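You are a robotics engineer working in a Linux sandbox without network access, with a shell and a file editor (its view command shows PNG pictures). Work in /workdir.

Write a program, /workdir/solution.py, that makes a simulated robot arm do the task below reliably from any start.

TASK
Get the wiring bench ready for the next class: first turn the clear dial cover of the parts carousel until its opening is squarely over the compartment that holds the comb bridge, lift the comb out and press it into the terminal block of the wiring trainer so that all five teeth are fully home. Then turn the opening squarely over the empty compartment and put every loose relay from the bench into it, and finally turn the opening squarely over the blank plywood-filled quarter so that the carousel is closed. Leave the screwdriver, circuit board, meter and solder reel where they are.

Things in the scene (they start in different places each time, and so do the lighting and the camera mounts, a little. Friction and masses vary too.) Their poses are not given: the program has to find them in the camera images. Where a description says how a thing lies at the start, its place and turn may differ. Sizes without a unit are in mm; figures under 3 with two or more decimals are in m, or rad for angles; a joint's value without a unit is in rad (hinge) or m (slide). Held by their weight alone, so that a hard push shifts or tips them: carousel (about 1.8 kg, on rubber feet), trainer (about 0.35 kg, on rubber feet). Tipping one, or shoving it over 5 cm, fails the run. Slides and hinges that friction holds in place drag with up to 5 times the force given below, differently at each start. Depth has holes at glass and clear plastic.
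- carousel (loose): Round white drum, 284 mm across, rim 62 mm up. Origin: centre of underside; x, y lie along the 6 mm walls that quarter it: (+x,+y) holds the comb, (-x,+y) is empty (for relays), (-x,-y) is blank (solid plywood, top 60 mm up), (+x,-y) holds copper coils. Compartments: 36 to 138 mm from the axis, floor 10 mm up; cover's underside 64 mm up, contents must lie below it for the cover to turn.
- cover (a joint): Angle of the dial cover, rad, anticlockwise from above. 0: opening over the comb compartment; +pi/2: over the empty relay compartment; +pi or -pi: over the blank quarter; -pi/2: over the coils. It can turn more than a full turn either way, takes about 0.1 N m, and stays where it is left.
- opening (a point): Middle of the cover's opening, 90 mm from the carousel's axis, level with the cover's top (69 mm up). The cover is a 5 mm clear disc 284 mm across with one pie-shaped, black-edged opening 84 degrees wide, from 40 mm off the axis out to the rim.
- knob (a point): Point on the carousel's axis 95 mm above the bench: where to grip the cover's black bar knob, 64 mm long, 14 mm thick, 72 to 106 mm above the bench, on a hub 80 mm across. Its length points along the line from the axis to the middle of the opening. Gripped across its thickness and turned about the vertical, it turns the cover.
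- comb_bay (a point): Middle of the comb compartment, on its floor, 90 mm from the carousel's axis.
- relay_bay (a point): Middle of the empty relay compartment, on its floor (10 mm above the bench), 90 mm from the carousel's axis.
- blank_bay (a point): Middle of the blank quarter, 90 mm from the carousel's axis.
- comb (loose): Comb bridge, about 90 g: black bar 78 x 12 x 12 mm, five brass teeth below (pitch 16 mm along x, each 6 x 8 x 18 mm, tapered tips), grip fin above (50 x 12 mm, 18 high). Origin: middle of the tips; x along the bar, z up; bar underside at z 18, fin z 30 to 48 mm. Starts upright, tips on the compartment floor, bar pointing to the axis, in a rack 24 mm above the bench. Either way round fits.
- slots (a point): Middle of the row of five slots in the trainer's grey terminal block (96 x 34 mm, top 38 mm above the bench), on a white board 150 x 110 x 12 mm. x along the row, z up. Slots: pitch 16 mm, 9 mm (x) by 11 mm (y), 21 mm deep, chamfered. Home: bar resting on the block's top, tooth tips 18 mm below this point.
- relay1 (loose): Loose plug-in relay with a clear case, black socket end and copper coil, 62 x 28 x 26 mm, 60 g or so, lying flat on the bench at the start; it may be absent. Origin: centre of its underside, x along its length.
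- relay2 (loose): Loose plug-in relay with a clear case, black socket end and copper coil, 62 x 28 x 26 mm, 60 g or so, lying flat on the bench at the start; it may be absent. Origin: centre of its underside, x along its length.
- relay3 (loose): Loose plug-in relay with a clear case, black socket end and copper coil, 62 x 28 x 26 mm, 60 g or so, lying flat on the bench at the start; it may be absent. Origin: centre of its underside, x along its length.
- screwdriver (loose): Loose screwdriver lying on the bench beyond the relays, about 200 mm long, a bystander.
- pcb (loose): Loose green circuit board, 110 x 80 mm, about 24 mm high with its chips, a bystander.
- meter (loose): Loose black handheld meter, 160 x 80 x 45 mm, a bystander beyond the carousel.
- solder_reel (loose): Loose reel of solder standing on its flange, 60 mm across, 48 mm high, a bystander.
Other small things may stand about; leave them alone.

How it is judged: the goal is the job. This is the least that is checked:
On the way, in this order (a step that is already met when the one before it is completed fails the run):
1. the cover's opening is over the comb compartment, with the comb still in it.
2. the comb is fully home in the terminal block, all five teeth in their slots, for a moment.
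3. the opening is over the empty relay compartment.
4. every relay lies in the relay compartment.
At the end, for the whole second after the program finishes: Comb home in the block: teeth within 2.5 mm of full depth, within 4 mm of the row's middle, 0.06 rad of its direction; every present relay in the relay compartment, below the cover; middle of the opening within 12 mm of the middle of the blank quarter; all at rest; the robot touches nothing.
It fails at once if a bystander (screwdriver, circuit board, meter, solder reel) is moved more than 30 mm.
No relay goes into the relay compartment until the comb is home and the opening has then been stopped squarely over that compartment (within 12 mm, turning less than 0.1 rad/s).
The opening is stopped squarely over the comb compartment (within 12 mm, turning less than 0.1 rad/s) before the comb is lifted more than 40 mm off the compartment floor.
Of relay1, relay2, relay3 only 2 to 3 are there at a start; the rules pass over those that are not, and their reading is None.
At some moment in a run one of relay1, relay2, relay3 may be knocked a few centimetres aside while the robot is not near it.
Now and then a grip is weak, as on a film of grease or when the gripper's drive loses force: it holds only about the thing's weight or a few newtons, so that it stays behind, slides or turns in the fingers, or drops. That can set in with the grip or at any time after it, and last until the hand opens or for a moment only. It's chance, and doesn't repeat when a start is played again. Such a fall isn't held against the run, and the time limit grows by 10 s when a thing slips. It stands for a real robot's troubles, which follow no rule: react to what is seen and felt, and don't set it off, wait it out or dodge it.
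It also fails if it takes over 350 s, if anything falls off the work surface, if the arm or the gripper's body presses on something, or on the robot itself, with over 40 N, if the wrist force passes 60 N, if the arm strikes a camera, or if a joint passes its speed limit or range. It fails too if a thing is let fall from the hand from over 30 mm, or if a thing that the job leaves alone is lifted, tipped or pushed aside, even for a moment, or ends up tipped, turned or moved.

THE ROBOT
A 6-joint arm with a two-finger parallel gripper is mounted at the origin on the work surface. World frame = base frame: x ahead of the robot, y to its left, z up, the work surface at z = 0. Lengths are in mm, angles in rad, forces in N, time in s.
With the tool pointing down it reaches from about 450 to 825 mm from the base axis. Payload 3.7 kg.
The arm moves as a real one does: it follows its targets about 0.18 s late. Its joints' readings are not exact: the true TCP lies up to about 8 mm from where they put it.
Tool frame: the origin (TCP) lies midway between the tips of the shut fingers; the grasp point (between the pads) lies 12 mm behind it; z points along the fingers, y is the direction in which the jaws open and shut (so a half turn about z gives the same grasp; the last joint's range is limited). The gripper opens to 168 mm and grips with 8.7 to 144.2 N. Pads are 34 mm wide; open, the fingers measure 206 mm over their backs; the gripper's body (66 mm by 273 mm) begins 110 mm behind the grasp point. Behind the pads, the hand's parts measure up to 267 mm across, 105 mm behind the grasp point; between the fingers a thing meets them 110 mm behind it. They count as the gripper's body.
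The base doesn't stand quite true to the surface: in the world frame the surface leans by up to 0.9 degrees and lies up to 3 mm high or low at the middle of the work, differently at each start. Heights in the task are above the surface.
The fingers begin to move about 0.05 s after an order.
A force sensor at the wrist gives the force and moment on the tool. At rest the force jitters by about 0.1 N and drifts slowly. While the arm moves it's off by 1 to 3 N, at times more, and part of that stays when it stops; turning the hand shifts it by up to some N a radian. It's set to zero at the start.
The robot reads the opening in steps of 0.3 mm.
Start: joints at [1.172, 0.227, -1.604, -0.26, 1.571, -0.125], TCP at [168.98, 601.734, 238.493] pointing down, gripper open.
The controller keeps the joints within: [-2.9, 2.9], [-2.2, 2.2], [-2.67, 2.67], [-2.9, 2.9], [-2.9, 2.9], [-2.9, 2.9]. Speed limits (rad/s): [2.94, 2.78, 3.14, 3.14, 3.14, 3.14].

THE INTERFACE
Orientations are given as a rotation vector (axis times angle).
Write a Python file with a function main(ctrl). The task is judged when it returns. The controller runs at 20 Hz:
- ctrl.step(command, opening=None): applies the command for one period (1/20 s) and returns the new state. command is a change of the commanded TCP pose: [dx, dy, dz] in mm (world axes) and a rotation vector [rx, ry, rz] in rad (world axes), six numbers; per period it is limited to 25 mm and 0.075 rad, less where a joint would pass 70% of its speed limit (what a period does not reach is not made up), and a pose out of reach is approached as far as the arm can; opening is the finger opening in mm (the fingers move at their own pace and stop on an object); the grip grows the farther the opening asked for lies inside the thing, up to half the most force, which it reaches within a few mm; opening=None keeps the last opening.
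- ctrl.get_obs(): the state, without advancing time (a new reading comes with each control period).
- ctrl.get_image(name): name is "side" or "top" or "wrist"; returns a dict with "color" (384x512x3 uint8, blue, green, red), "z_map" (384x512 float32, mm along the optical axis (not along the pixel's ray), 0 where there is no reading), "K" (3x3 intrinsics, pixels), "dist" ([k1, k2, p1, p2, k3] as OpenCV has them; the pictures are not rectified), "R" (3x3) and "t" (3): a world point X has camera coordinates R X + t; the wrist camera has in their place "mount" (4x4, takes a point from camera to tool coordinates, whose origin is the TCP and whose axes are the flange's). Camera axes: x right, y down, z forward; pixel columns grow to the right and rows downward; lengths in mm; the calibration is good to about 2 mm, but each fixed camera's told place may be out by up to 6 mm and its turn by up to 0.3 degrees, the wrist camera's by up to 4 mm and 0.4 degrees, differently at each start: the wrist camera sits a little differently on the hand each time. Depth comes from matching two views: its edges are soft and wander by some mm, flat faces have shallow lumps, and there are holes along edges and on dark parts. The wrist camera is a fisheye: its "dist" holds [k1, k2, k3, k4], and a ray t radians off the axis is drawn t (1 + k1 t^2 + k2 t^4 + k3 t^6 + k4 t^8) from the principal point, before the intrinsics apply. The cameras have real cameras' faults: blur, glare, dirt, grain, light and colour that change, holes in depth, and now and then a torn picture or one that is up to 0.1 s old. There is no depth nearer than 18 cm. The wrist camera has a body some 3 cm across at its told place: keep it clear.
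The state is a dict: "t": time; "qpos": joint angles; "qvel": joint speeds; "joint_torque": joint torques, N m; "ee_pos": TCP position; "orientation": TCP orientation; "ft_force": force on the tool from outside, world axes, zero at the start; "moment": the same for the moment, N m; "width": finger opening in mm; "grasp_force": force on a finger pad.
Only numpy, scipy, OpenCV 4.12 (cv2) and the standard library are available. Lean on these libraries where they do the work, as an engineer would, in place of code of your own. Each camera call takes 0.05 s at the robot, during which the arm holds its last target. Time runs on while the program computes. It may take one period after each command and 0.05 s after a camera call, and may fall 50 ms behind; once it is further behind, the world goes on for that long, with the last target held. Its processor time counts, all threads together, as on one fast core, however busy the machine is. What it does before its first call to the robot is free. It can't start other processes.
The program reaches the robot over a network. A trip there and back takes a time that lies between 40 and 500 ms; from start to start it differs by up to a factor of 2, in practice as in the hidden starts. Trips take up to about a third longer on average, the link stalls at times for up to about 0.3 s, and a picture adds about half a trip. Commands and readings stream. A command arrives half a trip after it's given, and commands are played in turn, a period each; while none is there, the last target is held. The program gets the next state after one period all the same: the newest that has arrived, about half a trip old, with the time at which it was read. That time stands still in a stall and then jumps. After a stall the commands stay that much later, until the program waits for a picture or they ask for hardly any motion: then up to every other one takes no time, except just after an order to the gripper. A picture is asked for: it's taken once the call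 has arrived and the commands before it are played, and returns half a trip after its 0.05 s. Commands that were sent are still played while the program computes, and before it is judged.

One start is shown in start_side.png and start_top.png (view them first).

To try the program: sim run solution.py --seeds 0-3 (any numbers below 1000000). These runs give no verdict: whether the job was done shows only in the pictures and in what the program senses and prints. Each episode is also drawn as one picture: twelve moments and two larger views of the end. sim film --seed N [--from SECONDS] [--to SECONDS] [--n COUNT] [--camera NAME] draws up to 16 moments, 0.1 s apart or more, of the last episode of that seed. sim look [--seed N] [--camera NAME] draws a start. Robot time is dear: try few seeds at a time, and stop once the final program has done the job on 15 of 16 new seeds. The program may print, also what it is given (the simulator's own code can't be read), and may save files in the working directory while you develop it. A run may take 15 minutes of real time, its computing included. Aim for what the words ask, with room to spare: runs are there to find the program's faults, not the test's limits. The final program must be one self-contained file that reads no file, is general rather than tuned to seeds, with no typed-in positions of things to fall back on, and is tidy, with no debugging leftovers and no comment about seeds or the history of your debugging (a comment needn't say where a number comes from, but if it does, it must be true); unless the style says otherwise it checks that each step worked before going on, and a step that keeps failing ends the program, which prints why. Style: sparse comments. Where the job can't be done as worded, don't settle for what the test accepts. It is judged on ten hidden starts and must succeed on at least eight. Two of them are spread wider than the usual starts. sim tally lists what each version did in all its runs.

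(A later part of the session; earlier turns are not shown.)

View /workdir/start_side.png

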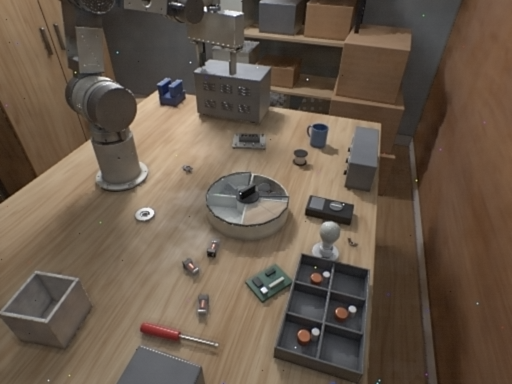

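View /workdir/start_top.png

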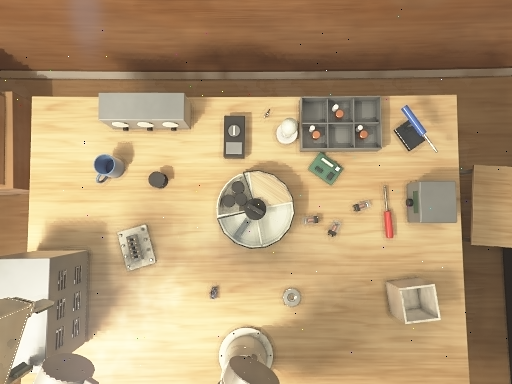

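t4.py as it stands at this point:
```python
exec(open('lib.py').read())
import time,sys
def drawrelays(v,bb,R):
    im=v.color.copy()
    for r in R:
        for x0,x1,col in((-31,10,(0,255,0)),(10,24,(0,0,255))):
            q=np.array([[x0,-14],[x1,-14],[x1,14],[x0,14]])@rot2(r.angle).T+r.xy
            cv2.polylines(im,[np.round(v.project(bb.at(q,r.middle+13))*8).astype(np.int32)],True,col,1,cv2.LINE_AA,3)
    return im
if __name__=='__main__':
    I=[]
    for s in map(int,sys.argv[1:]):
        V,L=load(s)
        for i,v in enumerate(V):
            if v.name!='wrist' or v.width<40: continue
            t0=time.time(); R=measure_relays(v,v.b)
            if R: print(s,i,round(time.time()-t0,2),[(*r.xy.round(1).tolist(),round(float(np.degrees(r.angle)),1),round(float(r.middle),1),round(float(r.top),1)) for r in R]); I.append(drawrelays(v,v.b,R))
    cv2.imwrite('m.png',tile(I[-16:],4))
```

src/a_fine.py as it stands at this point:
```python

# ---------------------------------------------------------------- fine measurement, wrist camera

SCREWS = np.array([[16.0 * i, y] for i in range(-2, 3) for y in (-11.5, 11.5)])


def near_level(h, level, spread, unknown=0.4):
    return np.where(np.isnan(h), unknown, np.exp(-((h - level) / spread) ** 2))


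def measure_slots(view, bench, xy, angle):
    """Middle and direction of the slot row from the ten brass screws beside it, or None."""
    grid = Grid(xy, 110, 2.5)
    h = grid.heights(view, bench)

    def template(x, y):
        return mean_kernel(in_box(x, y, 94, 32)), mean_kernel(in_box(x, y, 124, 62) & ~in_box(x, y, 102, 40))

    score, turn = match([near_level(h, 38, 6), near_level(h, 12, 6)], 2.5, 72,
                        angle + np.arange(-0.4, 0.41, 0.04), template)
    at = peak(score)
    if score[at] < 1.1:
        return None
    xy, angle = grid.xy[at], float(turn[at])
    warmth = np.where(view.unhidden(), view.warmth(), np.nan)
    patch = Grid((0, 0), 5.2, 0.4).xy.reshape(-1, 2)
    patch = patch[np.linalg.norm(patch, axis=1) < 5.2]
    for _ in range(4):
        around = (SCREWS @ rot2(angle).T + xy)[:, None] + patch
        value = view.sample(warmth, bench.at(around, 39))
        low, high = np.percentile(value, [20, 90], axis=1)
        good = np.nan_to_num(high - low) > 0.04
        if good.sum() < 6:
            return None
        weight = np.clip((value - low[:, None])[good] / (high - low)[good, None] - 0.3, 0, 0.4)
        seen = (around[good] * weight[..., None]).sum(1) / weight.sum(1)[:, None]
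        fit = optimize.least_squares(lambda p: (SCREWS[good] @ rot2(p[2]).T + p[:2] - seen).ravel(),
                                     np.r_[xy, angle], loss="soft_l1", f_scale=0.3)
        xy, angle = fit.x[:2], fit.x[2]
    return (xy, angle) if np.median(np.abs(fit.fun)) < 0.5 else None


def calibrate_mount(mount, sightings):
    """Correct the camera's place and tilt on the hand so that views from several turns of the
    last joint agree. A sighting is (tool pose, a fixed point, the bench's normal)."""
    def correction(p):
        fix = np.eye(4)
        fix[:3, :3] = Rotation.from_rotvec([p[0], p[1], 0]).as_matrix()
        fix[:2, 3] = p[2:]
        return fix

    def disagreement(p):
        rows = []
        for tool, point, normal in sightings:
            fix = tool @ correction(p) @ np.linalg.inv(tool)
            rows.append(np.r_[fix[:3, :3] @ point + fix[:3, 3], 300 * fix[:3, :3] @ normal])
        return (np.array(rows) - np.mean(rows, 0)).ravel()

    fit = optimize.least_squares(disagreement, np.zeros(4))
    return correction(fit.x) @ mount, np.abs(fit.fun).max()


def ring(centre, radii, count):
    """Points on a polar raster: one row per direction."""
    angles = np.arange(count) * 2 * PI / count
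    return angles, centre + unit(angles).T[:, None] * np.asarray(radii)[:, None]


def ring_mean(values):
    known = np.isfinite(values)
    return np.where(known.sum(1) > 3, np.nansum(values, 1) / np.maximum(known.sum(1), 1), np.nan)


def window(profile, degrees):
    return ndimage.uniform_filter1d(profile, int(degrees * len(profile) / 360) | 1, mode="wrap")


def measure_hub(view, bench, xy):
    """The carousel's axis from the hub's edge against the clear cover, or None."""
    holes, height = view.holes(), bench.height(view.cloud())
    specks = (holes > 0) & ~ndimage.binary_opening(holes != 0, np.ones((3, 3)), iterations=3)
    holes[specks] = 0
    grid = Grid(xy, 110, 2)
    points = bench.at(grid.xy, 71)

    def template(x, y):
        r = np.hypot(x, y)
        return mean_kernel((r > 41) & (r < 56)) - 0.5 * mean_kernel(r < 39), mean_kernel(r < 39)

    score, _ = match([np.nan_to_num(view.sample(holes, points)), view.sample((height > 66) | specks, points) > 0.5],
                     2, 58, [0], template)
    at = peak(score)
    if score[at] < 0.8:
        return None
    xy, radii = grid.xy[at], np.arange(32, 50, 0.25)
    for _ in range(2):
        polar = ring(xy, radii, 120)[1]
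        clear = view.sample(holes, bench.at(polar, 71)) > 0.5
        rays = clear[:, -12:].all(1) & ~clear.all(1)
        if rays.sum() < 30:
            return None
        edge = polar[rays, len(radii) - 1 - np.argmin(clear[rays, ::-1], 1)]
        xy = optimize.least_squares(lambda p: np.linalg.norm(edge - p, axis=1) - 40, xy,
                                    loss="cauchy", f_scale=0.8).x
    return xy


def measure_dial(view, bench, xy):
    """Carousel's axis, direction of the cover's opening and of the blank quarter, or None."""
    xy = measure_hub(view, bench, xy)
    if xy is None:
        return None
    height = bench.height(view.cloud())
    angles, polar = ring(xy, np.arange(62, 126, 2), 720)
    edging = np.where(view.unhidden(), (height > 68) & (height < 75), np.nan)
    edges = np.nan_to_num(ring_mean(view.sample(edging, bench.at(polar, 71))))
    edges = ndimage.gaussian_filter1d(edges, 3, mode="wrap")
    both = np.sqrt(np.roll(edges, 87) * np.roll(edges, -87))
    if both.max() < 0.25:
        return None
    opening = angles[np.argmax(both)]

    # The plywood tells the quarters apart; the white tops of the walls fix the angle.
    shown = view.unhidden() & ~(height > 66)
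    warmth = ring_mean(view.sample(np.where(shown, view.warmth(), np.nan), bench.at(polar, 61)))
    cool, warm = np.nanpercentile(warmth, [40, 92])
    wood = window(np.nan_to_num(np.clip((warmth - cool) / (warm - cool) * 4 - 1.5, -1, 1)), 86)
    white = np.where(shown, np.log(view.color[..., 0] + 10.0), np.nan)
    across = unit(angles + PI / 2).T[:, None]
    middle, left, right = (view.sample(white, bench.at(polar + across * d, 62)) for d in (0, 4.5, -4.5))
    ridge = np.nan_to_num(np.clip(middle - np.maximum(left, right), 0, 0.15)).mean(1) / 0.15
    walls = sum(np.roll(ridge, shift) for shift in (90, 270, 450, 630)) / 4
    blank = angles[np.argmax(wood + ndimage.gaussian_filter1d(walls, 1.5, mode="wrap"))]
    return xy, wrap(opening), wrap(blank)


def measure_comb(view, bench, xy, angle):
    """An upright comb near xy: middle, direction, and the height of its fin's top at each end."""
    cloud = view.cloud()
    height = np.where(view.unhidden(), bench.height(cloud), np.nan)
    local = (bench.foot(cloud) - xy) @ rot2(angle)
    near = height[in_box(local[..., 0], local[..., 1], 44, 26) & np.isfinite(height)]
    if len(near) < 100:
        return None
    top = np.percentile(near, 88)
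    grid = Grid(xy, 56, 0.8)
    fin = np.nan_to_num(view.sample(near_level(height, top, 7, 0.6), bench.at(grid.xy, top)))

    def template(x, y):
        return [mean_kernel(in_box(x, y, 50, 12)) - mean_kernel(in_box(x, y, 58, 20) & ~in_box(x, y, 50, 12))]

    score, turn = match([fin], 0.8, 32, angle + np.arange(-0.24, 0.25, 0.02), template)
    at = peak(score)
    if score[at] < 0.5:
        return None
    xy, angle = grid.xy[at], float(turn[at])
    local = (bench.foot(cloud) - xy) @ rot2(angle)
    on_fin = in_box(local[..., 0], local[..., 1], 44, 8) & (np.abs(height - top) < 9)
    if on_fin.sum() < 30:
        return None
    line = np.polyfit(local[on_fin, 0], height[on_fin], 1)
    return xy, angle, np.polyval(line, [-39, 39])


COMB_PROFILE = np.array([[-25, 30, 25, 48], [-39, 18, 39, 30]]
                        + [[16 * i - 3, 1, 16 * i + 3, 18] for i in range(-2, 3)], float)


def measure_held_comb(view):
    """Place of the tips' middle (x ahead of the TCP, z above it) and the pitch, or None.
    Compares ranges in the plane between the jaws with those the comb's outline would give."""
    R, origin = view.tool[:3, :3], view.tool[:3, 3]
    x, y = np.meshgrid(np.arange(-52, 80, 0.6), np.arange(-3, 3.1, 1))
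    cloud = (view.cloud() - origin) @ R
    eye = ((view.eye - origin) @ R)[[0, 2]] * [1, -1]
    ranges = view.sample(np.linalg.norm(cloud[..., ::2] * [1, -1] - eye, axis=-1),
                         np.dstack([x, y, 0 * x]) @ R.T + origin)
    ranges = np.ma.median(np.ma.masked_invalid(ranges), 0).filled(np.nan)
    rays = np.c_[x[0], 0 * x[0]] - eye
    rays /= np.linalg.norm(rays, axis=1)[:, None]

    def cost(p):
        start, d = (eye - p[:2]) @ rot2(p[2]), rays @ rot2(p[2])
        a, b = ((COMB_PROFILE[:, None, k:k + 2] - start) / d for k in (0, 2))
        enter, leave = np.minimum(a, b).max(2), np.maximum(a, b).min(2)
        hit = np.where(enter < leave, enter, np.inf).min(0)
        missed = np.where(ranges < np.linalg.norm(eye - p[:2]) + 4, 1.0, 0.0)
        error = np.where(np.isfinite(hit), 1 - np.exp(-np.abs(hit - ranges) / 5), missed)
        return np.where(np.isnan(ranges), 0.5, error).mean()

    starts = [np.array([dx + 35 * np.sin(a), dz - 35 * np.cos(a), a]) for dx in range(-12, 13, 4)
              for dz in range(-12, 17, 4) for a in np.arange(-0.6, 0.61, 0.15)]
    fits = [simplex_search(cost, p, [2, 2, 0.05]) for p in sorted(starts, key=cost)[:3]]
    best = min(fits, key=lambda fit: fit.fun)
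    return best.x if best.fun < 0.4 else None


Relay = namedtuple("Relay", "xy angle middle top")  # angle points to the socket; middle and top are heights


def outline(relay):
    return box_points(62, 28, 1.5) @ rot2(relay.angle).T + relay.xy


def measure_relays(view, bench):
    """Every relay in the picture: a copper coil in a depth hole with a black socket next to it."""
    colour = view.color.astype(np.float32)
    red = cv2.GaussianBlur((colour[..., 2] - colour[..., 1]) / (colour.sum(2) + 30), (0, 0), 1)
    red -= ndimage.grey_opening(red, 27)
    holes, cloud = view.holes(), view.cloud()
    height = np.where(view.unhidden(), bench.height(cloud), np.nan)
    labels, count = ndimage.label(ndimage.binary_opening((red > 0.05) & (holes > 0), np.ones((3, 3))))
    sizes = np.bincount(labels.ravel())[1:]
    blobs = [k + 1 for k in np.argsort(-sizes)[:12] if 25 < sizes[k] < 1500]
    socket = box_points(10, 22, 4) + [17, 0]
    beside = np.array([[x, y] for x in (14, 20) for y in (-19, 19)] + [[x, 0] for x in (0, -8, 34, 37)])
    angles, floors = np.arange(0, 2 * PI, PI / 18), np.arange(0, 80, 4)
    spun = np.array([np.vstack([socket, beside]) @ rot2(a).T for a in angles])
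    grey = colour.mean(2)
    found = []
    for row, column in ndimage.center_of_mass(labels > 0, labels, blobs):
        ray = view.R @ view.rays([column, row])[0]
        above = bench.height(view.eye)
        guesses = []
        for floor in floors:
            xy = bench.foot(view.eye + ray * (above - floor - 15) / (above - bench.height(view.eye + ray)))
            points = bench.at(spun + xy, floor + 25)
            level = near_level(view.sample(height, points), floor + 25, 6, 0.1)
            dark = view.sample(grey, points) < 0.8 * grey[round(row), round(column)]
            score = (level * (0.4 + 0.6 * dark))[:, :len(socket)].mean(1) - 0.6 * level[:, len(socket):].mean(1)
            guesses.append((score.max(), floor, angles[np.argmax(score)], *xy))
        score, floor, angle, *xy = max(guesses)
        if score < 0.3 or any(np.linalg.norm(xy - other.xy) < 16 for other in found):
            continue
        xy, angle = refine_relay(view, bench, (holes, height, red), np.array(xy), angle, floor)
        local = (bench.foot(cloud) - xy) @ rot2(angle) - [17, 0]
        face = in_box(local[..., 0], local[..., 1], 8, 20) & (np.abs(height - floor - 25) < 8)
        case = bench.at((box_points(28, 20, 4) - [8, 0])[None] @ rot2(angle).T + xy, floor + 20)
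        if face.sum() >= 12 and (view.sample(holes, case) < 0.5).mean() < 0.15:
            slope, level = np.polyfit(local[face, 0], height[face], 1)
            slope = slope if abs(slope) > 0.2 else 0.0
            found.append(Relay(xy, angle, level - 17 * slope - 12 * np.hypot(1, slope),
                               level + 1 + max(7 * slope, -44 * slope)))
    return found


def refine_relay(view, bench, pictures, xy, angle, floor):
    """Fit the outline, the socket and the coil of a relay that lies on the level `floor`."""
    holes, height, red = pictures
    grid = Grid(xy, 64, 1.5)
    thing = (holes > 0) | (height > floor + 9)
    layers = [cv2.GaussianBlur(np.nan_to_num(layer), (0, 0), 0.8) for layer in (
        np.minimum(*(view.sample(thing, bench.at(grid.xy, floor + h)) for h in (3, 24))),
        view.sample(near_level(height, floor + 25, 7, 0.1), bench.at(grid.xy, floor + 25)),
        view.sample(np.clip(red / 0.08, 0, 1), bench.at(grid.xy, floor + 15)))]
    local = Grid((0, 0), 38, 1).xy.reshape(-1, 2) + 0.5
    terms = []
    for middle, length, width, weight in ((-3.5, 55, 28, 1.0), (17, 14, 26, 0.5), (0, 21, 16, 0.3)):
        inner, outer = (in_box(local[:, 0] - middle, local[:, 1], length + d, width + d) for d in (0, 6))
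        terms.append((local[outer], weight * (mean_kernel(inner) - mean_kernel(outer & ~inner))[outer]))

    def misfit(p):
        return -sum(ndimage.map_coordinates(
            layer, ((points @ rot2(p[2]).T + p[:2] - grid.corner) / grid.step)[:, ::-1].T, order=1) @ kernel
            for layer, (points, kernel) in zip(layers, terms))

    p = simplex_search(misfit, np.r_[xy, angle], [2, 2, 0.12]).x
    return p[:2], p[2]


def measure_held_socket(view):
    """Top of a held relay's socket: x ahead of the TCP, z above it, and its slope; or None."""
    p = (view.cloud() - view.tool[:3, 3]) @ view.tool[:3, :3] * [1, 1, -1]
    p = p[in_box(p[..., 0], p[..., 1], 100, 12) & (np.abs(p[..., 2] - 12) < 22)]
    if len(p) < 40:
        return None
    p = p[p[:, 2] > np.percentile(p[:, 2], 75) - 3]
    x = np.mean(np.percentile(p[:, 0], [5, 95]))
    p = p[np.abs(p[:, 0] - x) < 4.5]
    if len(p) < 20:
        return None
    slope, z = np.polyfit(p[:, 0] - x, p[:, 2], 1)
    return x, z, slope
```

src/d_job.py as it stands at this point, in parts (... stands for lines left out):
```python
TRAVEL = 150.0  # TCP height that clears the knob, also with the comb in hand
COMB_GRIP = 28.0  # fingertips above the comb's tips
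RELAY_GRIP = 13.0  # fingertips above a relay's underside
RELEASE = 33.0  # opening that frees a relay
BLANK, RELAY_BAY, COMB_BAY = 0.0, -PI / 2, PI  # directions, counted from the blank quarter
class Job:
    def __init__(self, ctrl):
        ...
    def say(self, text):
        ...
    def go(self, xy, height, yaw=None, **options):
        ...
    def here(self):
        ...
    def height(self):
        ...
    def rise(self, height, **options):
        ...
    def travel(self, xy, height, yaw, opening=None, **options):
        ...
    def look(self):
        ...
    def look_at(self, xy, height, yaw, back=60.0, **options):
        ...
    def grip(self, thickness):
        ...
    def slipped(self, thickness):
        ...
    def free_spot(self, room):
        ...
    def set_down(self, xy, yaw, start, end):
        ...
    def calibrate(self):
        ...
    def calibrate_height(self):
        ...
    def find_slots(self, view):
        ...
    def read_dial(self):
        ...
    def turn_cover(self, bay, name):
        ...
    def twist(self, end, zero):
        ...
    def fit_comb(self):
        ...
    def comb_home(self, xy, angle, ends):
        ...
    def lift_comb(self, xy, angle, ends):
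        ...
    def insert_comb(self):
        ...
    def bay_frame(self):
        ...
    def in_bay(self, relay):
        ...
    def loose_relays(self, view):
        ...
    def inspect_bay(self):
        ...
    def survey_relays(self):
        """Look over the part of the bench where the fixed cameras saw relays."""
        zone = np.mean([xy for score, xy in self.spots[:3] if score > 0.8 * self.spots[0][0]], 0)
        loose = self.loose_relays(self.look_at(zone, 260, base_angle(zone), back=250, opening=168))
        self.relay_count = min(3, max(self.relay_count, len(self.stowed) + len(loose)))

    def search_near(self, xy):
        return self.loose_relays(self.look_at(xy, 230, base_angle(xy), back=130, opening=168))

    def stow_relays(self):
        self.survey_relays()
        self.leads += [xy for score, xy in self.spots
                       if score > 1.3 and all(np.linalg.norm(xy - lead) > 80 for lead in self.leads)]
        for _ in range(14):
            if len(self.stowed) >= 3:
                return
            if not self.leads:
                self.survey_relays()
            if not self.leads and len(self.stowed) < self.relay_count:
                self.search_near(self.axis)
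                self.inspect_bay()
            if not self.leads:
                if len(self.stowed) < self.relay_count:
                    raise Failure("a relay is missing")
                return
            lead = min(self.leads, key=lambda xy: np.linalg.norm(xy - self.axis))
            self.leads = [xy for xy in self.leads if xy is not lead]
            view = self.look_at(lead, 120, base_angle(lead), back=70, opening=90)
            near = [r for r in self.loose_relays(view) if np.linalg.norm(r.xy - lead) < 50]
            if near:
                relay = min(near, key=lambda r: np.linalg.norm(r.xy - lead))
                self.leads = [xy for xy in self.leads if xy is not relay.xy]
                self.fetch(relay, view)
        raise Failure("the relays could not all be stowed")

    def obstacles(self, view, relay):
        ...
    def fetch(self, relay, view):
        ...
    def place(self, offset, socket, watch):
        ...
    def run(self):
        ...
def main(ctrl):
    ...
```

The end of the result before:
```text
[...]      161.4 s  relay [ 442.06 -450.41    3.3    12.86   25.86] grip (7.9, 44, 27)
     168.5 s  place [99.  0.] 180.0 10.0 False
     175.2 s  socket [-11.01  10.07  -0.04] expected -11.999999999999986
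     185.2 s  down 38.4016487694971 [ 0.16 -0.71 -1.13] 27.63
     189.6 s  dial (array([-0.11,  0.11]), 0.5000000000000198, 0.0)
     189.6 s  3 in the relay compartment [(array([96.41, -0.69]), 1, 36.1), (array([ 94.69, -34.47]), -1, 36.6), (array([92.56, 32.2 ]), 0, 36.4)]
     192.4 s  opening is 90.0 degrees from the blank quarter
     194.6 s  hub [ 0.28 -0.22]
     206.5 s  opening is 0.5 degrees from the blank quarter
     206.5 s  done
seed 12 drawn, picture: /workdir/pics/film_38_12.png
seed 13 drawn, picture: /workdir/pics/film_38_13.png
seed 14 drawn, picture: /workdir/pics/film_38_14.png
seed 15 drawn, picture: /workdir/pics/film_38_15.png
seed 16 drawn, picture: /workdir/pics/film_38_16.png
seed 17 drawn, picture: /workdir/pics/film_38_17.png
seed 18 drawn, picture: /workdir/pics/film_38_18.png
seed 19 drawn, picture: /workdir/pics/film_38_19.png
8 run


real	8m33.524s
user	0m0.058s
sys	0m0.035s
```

```bash
cd /workdir; python3 t4.py 18 | cut -c1-200; python3 - <<'E'
exec(open('lib.py').read())
sheet(18,91,185,False,4)
V,L=load(18)
b=Bench.fit(V[0].cloud()[::3,::3]); print(spot_relays(V[0],V[1],b)[:6])
for v in V[15:]: print(round(v.t),v.tool[:3,3].round())
for s in range(12,20): peaks(s,24)
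m=(L[:,0]>50)&(L[:,0]<70); print(L[m][::12][:,[0,3,9,13,14]])
E
```

View /workdir/m.png

```text
18 15 0.12 [(520.1, -361.7, 157.4, 13.2, 26.2)]
18 16 0.22 [(520.7, -362.8, 155.3, 13.0, 26.0), (547.6, -331.7, -3.0, 13.2, 26.2)]
18 17 0.11 [(520.5, -363.3, 154.8, 12.9, 25.9)]
18 18 0.12 [(521.1, -362.9, 154.9, 12.9, 25.9)]
18 19 0.2 [(521.5, -362.8, 155.1, 12.8, 25.8), (530.2, -270.4, 358.7, 13.1, 26.1)]
18 21 0.09 [(450.1, 134.1, 213.3, 23.6, 36.6)]
18 23 0.11 [(531.0, -269.8, -2.1, 12.9, 25.9)]
18 25 0.11 [(530.9, -269.5, -1.6, 13.0, 26.0)]
18 27 0.11 [(531.1, -269.8, -2.4, 13.1, 26.1)]
18 29 0.11 [(530.8, -269.7, -2.0, 12.8, 25.8)]
18 31 0.1 [(530.8, -269.6, -1.6, 13.1, 26.1)]
18 33 0.12 [(530.7, -269.6, -1.7, 12.8, 25.8)]
18 35 0.11 [(530.9, -269.9, 357.1, 12.9, 25.9)]
18 37 0.11 [(530.7, -269.8, -2.5, 13.1, 26.1)]
18 39 0.11 [(531.1, -269.8, -2.3, 12.9, 25.9)]
18 41 0.1 [(531.1, -269.8, -2.6, 13.1, 26.1)]
[(1.9412472248077393, array([ 530., -364.])), (1.9110689163208008, array([ 562., -288.])), (1.0053904056549072, array([430., 164.])), (0.9004369974136353, array([518., 120.])), (0.8792715072631836, array([630., 172.])), (0.811972439289093, array([ 418., -188.]))]
94 [ 368. -184.  254.]
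96 [ 503. -251.  114.]
107 [ 530. -257.   46.]
122 [ 471. -219.  115.]
124 [ 468. -318.  113.]
137 [449. 124. 106.]
147 [451.  93. 165.]
151 [ 473. -232.  113.]
154 [ 366. -186.  254.]
156 [ 472. -232.  114.]
160 [ 366. -186.  254.]
162 [ 472. -232.  114.]
165 [ 366. -186.  254.]
167 [ 472. -232.  114.]
170 [ 366. -185.  254.]
173 [ 472. -232.  114.]
176 [ 366. -186.  254.]
178 [ 472. -232.  114.]
181 [ 366. -186.  254.]
184 [ 472. -232.  114.]
187 [ 366. -186.  254.]
189 [ 472. -232.  114.]
192 [ 366. -186.  254.]
194 [ 472. -232.  114.]
197 [ 366. -186.  254.]
200 [ 472. -232.  114.]
203 [ 366. -186.  254.]
205 [ 472. -232.  114.]
12 107.7 2 [-16.3   2.2  18.7] [528. -16.  78.]
12 139.8 2 [-5.2  0.7 23.7] [426.  -3.  17.]
13 28.1 3 [-13.4  -8.8  21. ] [498. 384.  35.]
13 169.1 6 [-6.3 -0.4 24.6] [419. 123.  20.]
14 25.1 10 [-15.5 -10.3  26.8] [389. 360.  30.]
15 210.8 4 [-17.4  -1.4  19.5] [618. 105.  76.]
16 26.8 8 [-14.6  -9.7  24.8] [391. 348.  34.]
18 24.6 7 [-13.4 -11.2  25. ] [334. 359.  34.]
18 142.9 1 [-6.7 -1.9 23.1] [449. 130.  18.]
19 26.1 11 [-11.9  -9.8  21.5] [398. 386.  35.]
19 124.5 5 [-6.5  0.1 24. ] [452.  72.  17.]
[[ 50.017  37.578  -0.648  31.928   0.   ]
 [ 50.592  34.069   0.233  31.928   0.   ]
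 [ 51.225  33.811   0.863  11.666  72.099]
 [ 51.8    33.8     1.921  11.666  72.1  ]
 [ 52.425  46.566  -0.616  11.666  72.1  ]
 [ 53.017  51.495  -1.366  11.973  37.201]
 [ 53.625  69.668  -2.141  11.973  36.961]
 [ 54.2   144.56   -0.508  11.973  36.962]
 [ 54.808 145.094  -1.627  11.973  36.957]
 [ 55.4   145.81   -2.172  11.973  36.957]
 [ 56.033 147.002  -0.847  11.973  36.959]
 [ 56.625 125.223  -0.851  11.973  36.96 ]
 [ 57.975 114.04   -0.991  11.973  36.961]
 [ 58.55  110.967  -0.668  11.973  36.96 ]
 [ 59.167  93.341  -0.423  11.973  36.961]
 [ 59.742  83.015  -0.044  11.973  36.961]
 [ 60.35   63.777  -1.265  11.973  36.961]
 [ 60.975  63.51   -1.101  11.973  36.961]
 [ 61.55   61.662  -0.934  11.973  36.961]
 [ 62.175  59.654  -0.488  11.973  36.96 ]
 [ 62.758  57.504  -0.429  11.973  36.961]
 [ 63.342  55.291  -0.948  11.973  36.962]
 [ 63.942  52.579  -1.06   11.973  36.961]
 [ 64.567  50.212  -1.296  11.973  36.961]
 [ 65.175  48.829  -0.944  11.973  36.961]
 [ 65.742  46.542  -1.457  11.973  36.961]
 [ 66.333  44.823  -1.356  11.973  36.96 ]
 [ 66.967  43.562  -0.585  11.973  36.962]
 [ 67.558  41.483   3.615  11.973  36.961]
 [ 68.15   39.225   3.631  11.973  36.961]
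 [ 68.767  37.568   3.593  11.973  36.961]
 [ 69.367  36.174   0.02   28.551   0.   ]
 [ 69.975  36.173   0.12   31.928   0.   ]]
```

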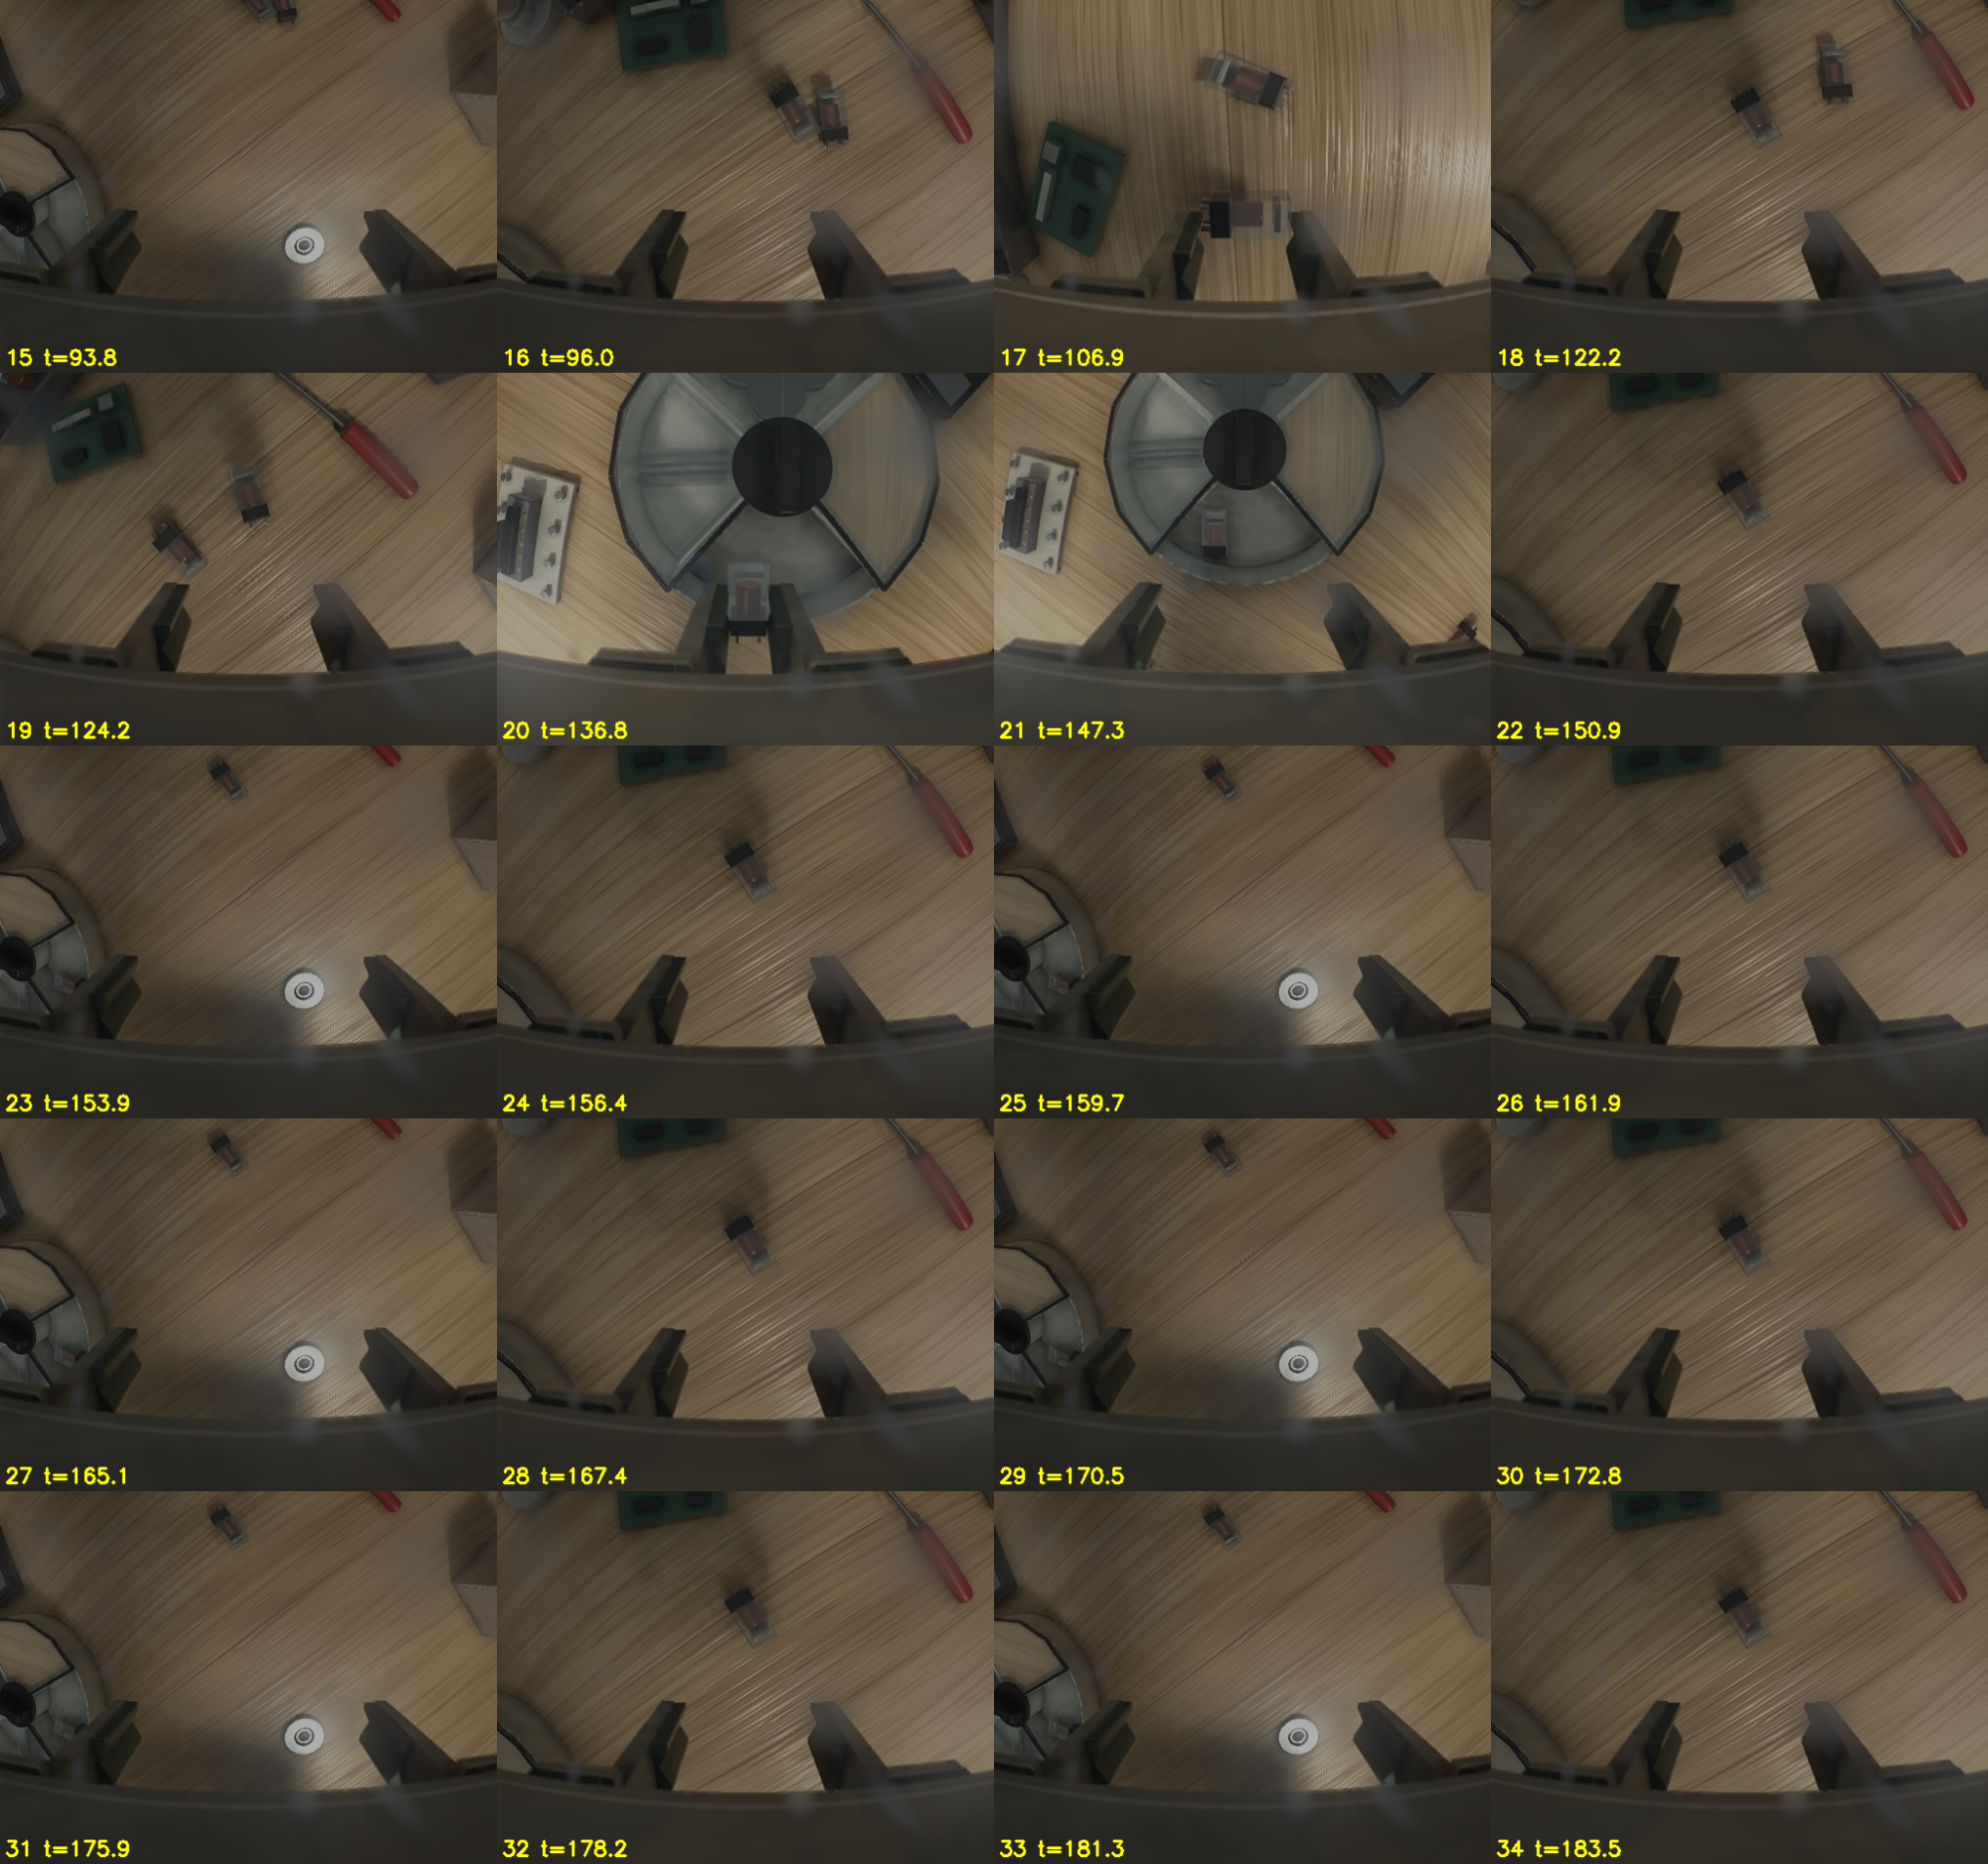

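```bash
cd /workdir; python3 - <<'E'
s=open('src/a_fine.py').read()
i=s.index("    labels, count = ndimage.label(ndimage.binary_opening((red"); j=s.index("    socket = box_points(10")
s=s[:i]+'''    seeds = [(pixel, 0.0) for pixel in blobs((red > 0.05) & (holes > 0), 25, 1500)]
    seeds += [(pixel, 0.0) for pixel in blobs((red > 0.025) & (holes > 0), 60, 1500)]
    seeds += [(pixel, 10.5) for pixel in blobs(holes > 0, 250, 3500)]
'''+s[j:]
s=s.replace('''    for row, column in ndimage.center_of_mass(labels > 0, labels, blobs):
''','''    for (row, column), ahead in seeds:
''')
s=s.replace('''            points = bench.at(spun + xy, floor + 25)
''','''            middles = xy + ahead * unit(angles).T
            points = bench.at(spun + middles[:, None], floor + 25)
''')
s=s.replace("angles[np.argmax(score)], *xy))","angles[np.argmax(score)], *middles[np.argmax(score)]))")
s=s.replace("< 16 for other in found","< 22 for other in found")
s=s.replace('''def measure_relays(view, bench):
    """Every relay in the picture: a copper coil in a depth hole with a black socket next to it."""''','''def blobs(mask, smallest, largest):
    """Middles (row, column) of the largest patches within a range of sizes."""
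    labels, _ = ndimage.label(ndimage.binary_opening(mask, np.ones((3, 3))))
    sizes = np.bincount(labels.ravel())[1:]
    chosen = [k + 1 for k in np.argsort(-sizes)[:10] if smallest < sizes[k] < largest]
    return ndimage.center_of_mass(labels > 0, labels, chosen)


def measure_relays(view, bench):
    """Every relay in the picture: a depth hole, or a copper coil in one, next to a black socket."""''')
open('src/a_fine.py','w').write(s)
s=open('src/d_job.py').read()
s=s.replace("self.look_at(zone, 260, base_angle(zone), back=250, opening=168)","self.look_at(570 * zone / np.linalg.norm(zone), 320, base_angle(zone), 25, opening=168)")
s=s.replace("self.look_at(xy, 230, base_angle(xy), back=130, opening=168)","self.look_at(xy, 250, base_angle(xy), back=45, opening=168)")
s=s.replace("view = self.look_at(lead, 120, base_angle(lead), back=70, opening=90)","view = self.look_at(lead, 120, base_angle(lead) + 0.5 * (misses % 3), opening=90)")
s=s.replace('''        for _ in range(14):
''','''        misses = 0
        for _ in range(16):
''').replace('''                self.fetch(relay, view)
''','''                self.fetch(relay, view)
            else:
                misses += 1
''')
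open('src/d_job.py','w').write(s)
E
cat > t5.py <<'E'
exec(open('lib.py').read())
import sys,time
from multiprocessing import Pool
def f(s):
    V,L=load(s); o=[]; tm=0
    for i,v in enumerate(V):
        if v.name!='wrist' or v.width<40: continue
        t0=time.time(); R=measure_relays(v,v.b); tm=max(tm,time.time()-t0)
        odd=[r for r in R if not(abs(r.middle-13)<1.5 or abs(r.middle-23.3)<1.5) or r.top-r.middle>14]
        o.append(f"{i}:{len(R)}"+''.join(f"!{np.hstack(r).round()}" for r in odd))
    return f"{s} {tm:.2f} "+' '.join(x for x in o if not x.endswith(':0'))
with Pool(4) as p: print('\n'.join(p.map(f,map(int,sys.argv[1:]))))
E
OMP_NUM_THREADS=1 python3 t5.py $(seq 1 19)
```

```text
1 0.34 3:1![579. 162.   2.  58.  71.] 12:1 14:3![600.  55.   5.  63. 103.] 15:2 17:1 18:2![549. -74.   5.  55.  68.] 20:2 21:1![602.  53.   5.  85.  98.] 22:2
2 0.30 8:1 11:1 14:3 15:2 17:1 18:2 20:2 21:1 23:3 24:3 25:3 26:3 27:3
3 0.40 7:2 8:1 11:2 12:1![555. 185.   0.  63.  82.] 13:1![554. 184.   0.  62.  82.] 14:3 15:1 17:2![555. 184.   0.  65.  91.] 18:2 20:3![555. 184.   0.  64.  87.] 21:1 23:4![555. 183.   0.  59.  72.] 24:4![562. 177.   1.  59.  72.] 25:3 26:3 27:4![555. 185.   0.  59.  72.]
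4 0.44 7:2 8:1 13:2 14:4![613.  16.   4.  69. 117.] 16:1 17:1 19:2 20:1 22:3 23:3
5 0.45 7:2![587.  71.   3.  60.  73.] 11:1 12:1 13:2 14:4![598. -18.   4.  65.  96.]![482.  45.   5.  70. 122.] 16:1 17:1 18:1 20:3![ 746. -297.    1.   27.   49.] 21:2 22:1 24:3 25:3 26:3
6 0.34 11:2 13:3 14:3 16:2 17:3 18:3 20:2 21:1 22:1 24:3 25:3
7 0.37 7:1 8:1 9:1 10:1 13:1 14:1 15:2 16:2 18:1 19:3![632. -59.   5.  63.  84.] 21:2 22:1 24:3 25:3
8 0.32 13:1 14:2![612.  59.   3.  57.  70.] 16:1 18:1 20:2 21:1 23:3 24:3 25:3
9 0.24 12:1 13:2 14:2 15:2 17:1 18:1 19:1 21:2 22:2 23:2 24:2
10 0.34 11:2 12:2 13:2 14:3 16:3 17:1 19:3 20:1 22:3 23:3
11 0.31 2:1![681. 480.   5.  17.  39.] 8:2 10:1![429.   3.   3.  67.  98.] 11:3 12:2 13:2 14:2 16:2 17:2 19:3 20:3 22:3 23:3
12 0.31 7:1 13:1 15:1 16:1 17:2 19:1 20:1 22:2 23:1 24:2 25:1
13 0.25 7:1![490.   5.   3.  72. 141.] 15:1 16:1 18:1 19:1 20:1 21:1 23:2 25:2 26:1
14 0.23 15:2 16:2 18:1 19:1 21:2 23:2 24:1
15 0.34 8:1 9:1 11:1![528. 193.   3.  60.  79.] 12:1 13:1 15:2 16:2 18:1 19:1 21:2 22:1 23:1 25:3 26:3 27:1
16 0.30 3:1![502.  91.   6.  60.  73.] 14:1 15:2 16:2 17:3![443.  39.   4.  64.  89.] 19:1 20:1 22:2 23:1 25:3 26:3 27:3
17 0.27 15:1 16:1 17:1 19:1 20:1 22:2 23:2 24:2 25:2
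18 0.27 11:1![455. 157.   1.  66.  97.] 15:1 16:2 17:2![ 530. -271.   -0.   53.   66.] 18:2 19:2 21:1 22:1 23:1 24:1 25:1 26:2![583.  45.   5.  66. 100.] 27:1 28:2![582.  45.   5.  66.  97.] 29:1 30:2![575.  38.   4.  56.  69.] 31:1 32:1 33:1 34:2![578.  40.   5.  56.  69.] 35:1 36:1 37:1 38:2![578.  40.   5.  55.  68.] 39:1 40:2![582.  44.   5.  68. 109.] 41:1 42:2![583.  45.   5.  67. 105.]
19 0.34 12:1 13:1 14:1 15:3 16:3![ 582. -108.    5.   69.  104.] 18:2 19:1 21:2 22:1 24:3 25:3 26:3
```

```bash
cd /workdir; cat > t6.py <<'E'
exec(open('lib.py').read())
import sys,time
from multiprocessing import Pool
def f(s):
    V,L=load(s); o=[]
    for i,v in enumerate(V):
        if v.name!='wrist' or v.width<40: continue
        R=measure_relays(v,v.b)
        if not R: continue
        c=v.color.astype(np.float32); red=cv2.GaussianBlur((c[...,2]-c[...,1])/(c.sum(2)+30),(0,0),1); h=v.b.height(v.cloud())
        for r in R:
            S=lambda pic,p,dh: v.sample(pic,v.b.at(p[None]@rot2(r.angle).T+r.xy,r.middle+dh))[0]
            coil=np.nanmedian(S(red,box_points(14,10,2),2)); 
            fl=np.nanpercentile(S(red,np.r_[box_points(8,20,3)-[22,0]],2),50); so=np.nanmedian(S(red,box_points(8,20,3)+[17,0],12))
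            side=np.r_[box_points(10,3,2)+[17,20],box_points(10,3,2)+[17,-20],box_points(3,10,2)+[37,0]]
            iso=(np.abs(S(h,side,12)-r.middle-12)<6).mean()
            ok=(abs(r.middle-13)<1.5 or abs(r.middle-23.3)<1.5) and r.top-r.middle<14
            o.append([ok,s,i,coil-fl,coil-so,iso,r.middle,r.top])
    return o
with Pool(4) as p: A=np.array(sum(p.map(f,range(1,20)),[]))
T=A[A[:,0]>0];F=A[A[:,0]==0]
print(len(T),np.percentile(T[:,3:6],[0,1,5,50,95,100],axis=0)); print(F[:,1:])
E
OMP_NUM_THREADS=1 python3 t6.py
```

```text
388 [[   nan -0.023  0.   ]
 [   nan  0.005  0.   ]
 [   nan  0.039  0.   ]
 [   nan  0.076  0.   ]
 [   nan  0.096  0.111]
 [   nan  0.123  0.27 ]]
[[  1.      3.     -0.011  -0.013   0.095  57.618  70.618]
 [  1.     14.     -0.017   0.006   0.556  62.958 102.941]
 [  1.     18.      0.036  -0.006   0.     55.396  68.396]
 [  1.     21.     -0.003   0.025   0.032  84.519  97.519]
 [  3.     12.     -0.001   0.032   0.095  62.656  82.266]
 [  3.     13.      0.      0.033   0.127  62.493  81.732]
 [  3.     17.      0.      0.032   0.     65.433  91.024]
 [  3.     20.      0.001   0.031   0.095  64.277  87.069]
 [  3.     23.     -0.002   0.035   0.143  59.217  72.217]
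 [  3.     24.     -0.006   0.027   0.095  58.927  71.927]
 [  3.     27.     -0.001   0.033   0.127  58.936  71.936]
 [  4.     14.        nan   0.006   0.     68.694 116.607]
 [  5.      7.      0.002   0.034   0.429  60.234  73.234]
 [  5.     14.      0.      0.016   0.111  64.852  95.902]
 [  5.     14.     -0.02    0.003   0.     69.673 121.928]
 [  5.     20.      0.012   0.004   0.032  27.342  48.723]
 [  7.     19.     -0.001  -0.013   0.159  62.748  83.85 ]
 [  8.     14.      0.004   0.015   0.     57.477  70.477]
 [ 11.      2.     -0.033   0.014   0.063  17.114  39.422]
 [ 11.     10.      0.001  -0.003   0.     66.516  98.379]
 [ 13.      7.      0.037  -0.013   0.     71.748 140.584]
 [ 15.     11.     -0.003  -0.007   0.     59.844  79.263]
 [ 16.      3.     -0.002  -0.003   0.095  60.197  73.197]
 [ 16.     17.      0.002  -0.031   0.     64.103  89.069]
 [ 18.     11.     -0.002   0.004   0.032  66.047  97.339]
 [ 18.     17.      0.017   0.057   0.143  53.316  66.316]
 [ 18.     26.      0.001   0.007   0.     65.596  99.775]
 [ 18.     28.      0.002   0.007   0.     65.672  97.295]
 [ 18.     30.     -0.013  -0.01    0.016  55.99   68.99 ]
 [ 18.     34.     -0.012  -0.003   0.286  55.921  68.921]
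 [ 18.     38.     -0.012  -0.009   0.286  55.499  68.499]
 [ 18.     40.      0.001   0.003   0.     68.263 109.156]
 [ 18.     42.      0.001   0.005   0.     67.334 104.555]
 [ 19.     16.      0.003  -0.01    0.     69.106 103.604]]
numpy/lib/_nanfunctions_impl.py:1406: RuntimeWarning: All-NaN slice encountered
  return _nanquantile_unchecked(
numpy/lib/_nanfunctions_impl.py:1406: RuntimeWarning: All-NaN slice encountered
  return _nanquantile_unchecked(
numpy/lib/_nanfunctions_impl.py:1406: RuntimeWarning: All-NaN slice encountered
  return _nanquantile_unchecked(
numpy/lib/_nanfunctions_impl.py:1406: RuntimeWarning: All-NaN slice encountered
  return _nanquantile_unchecked(
```

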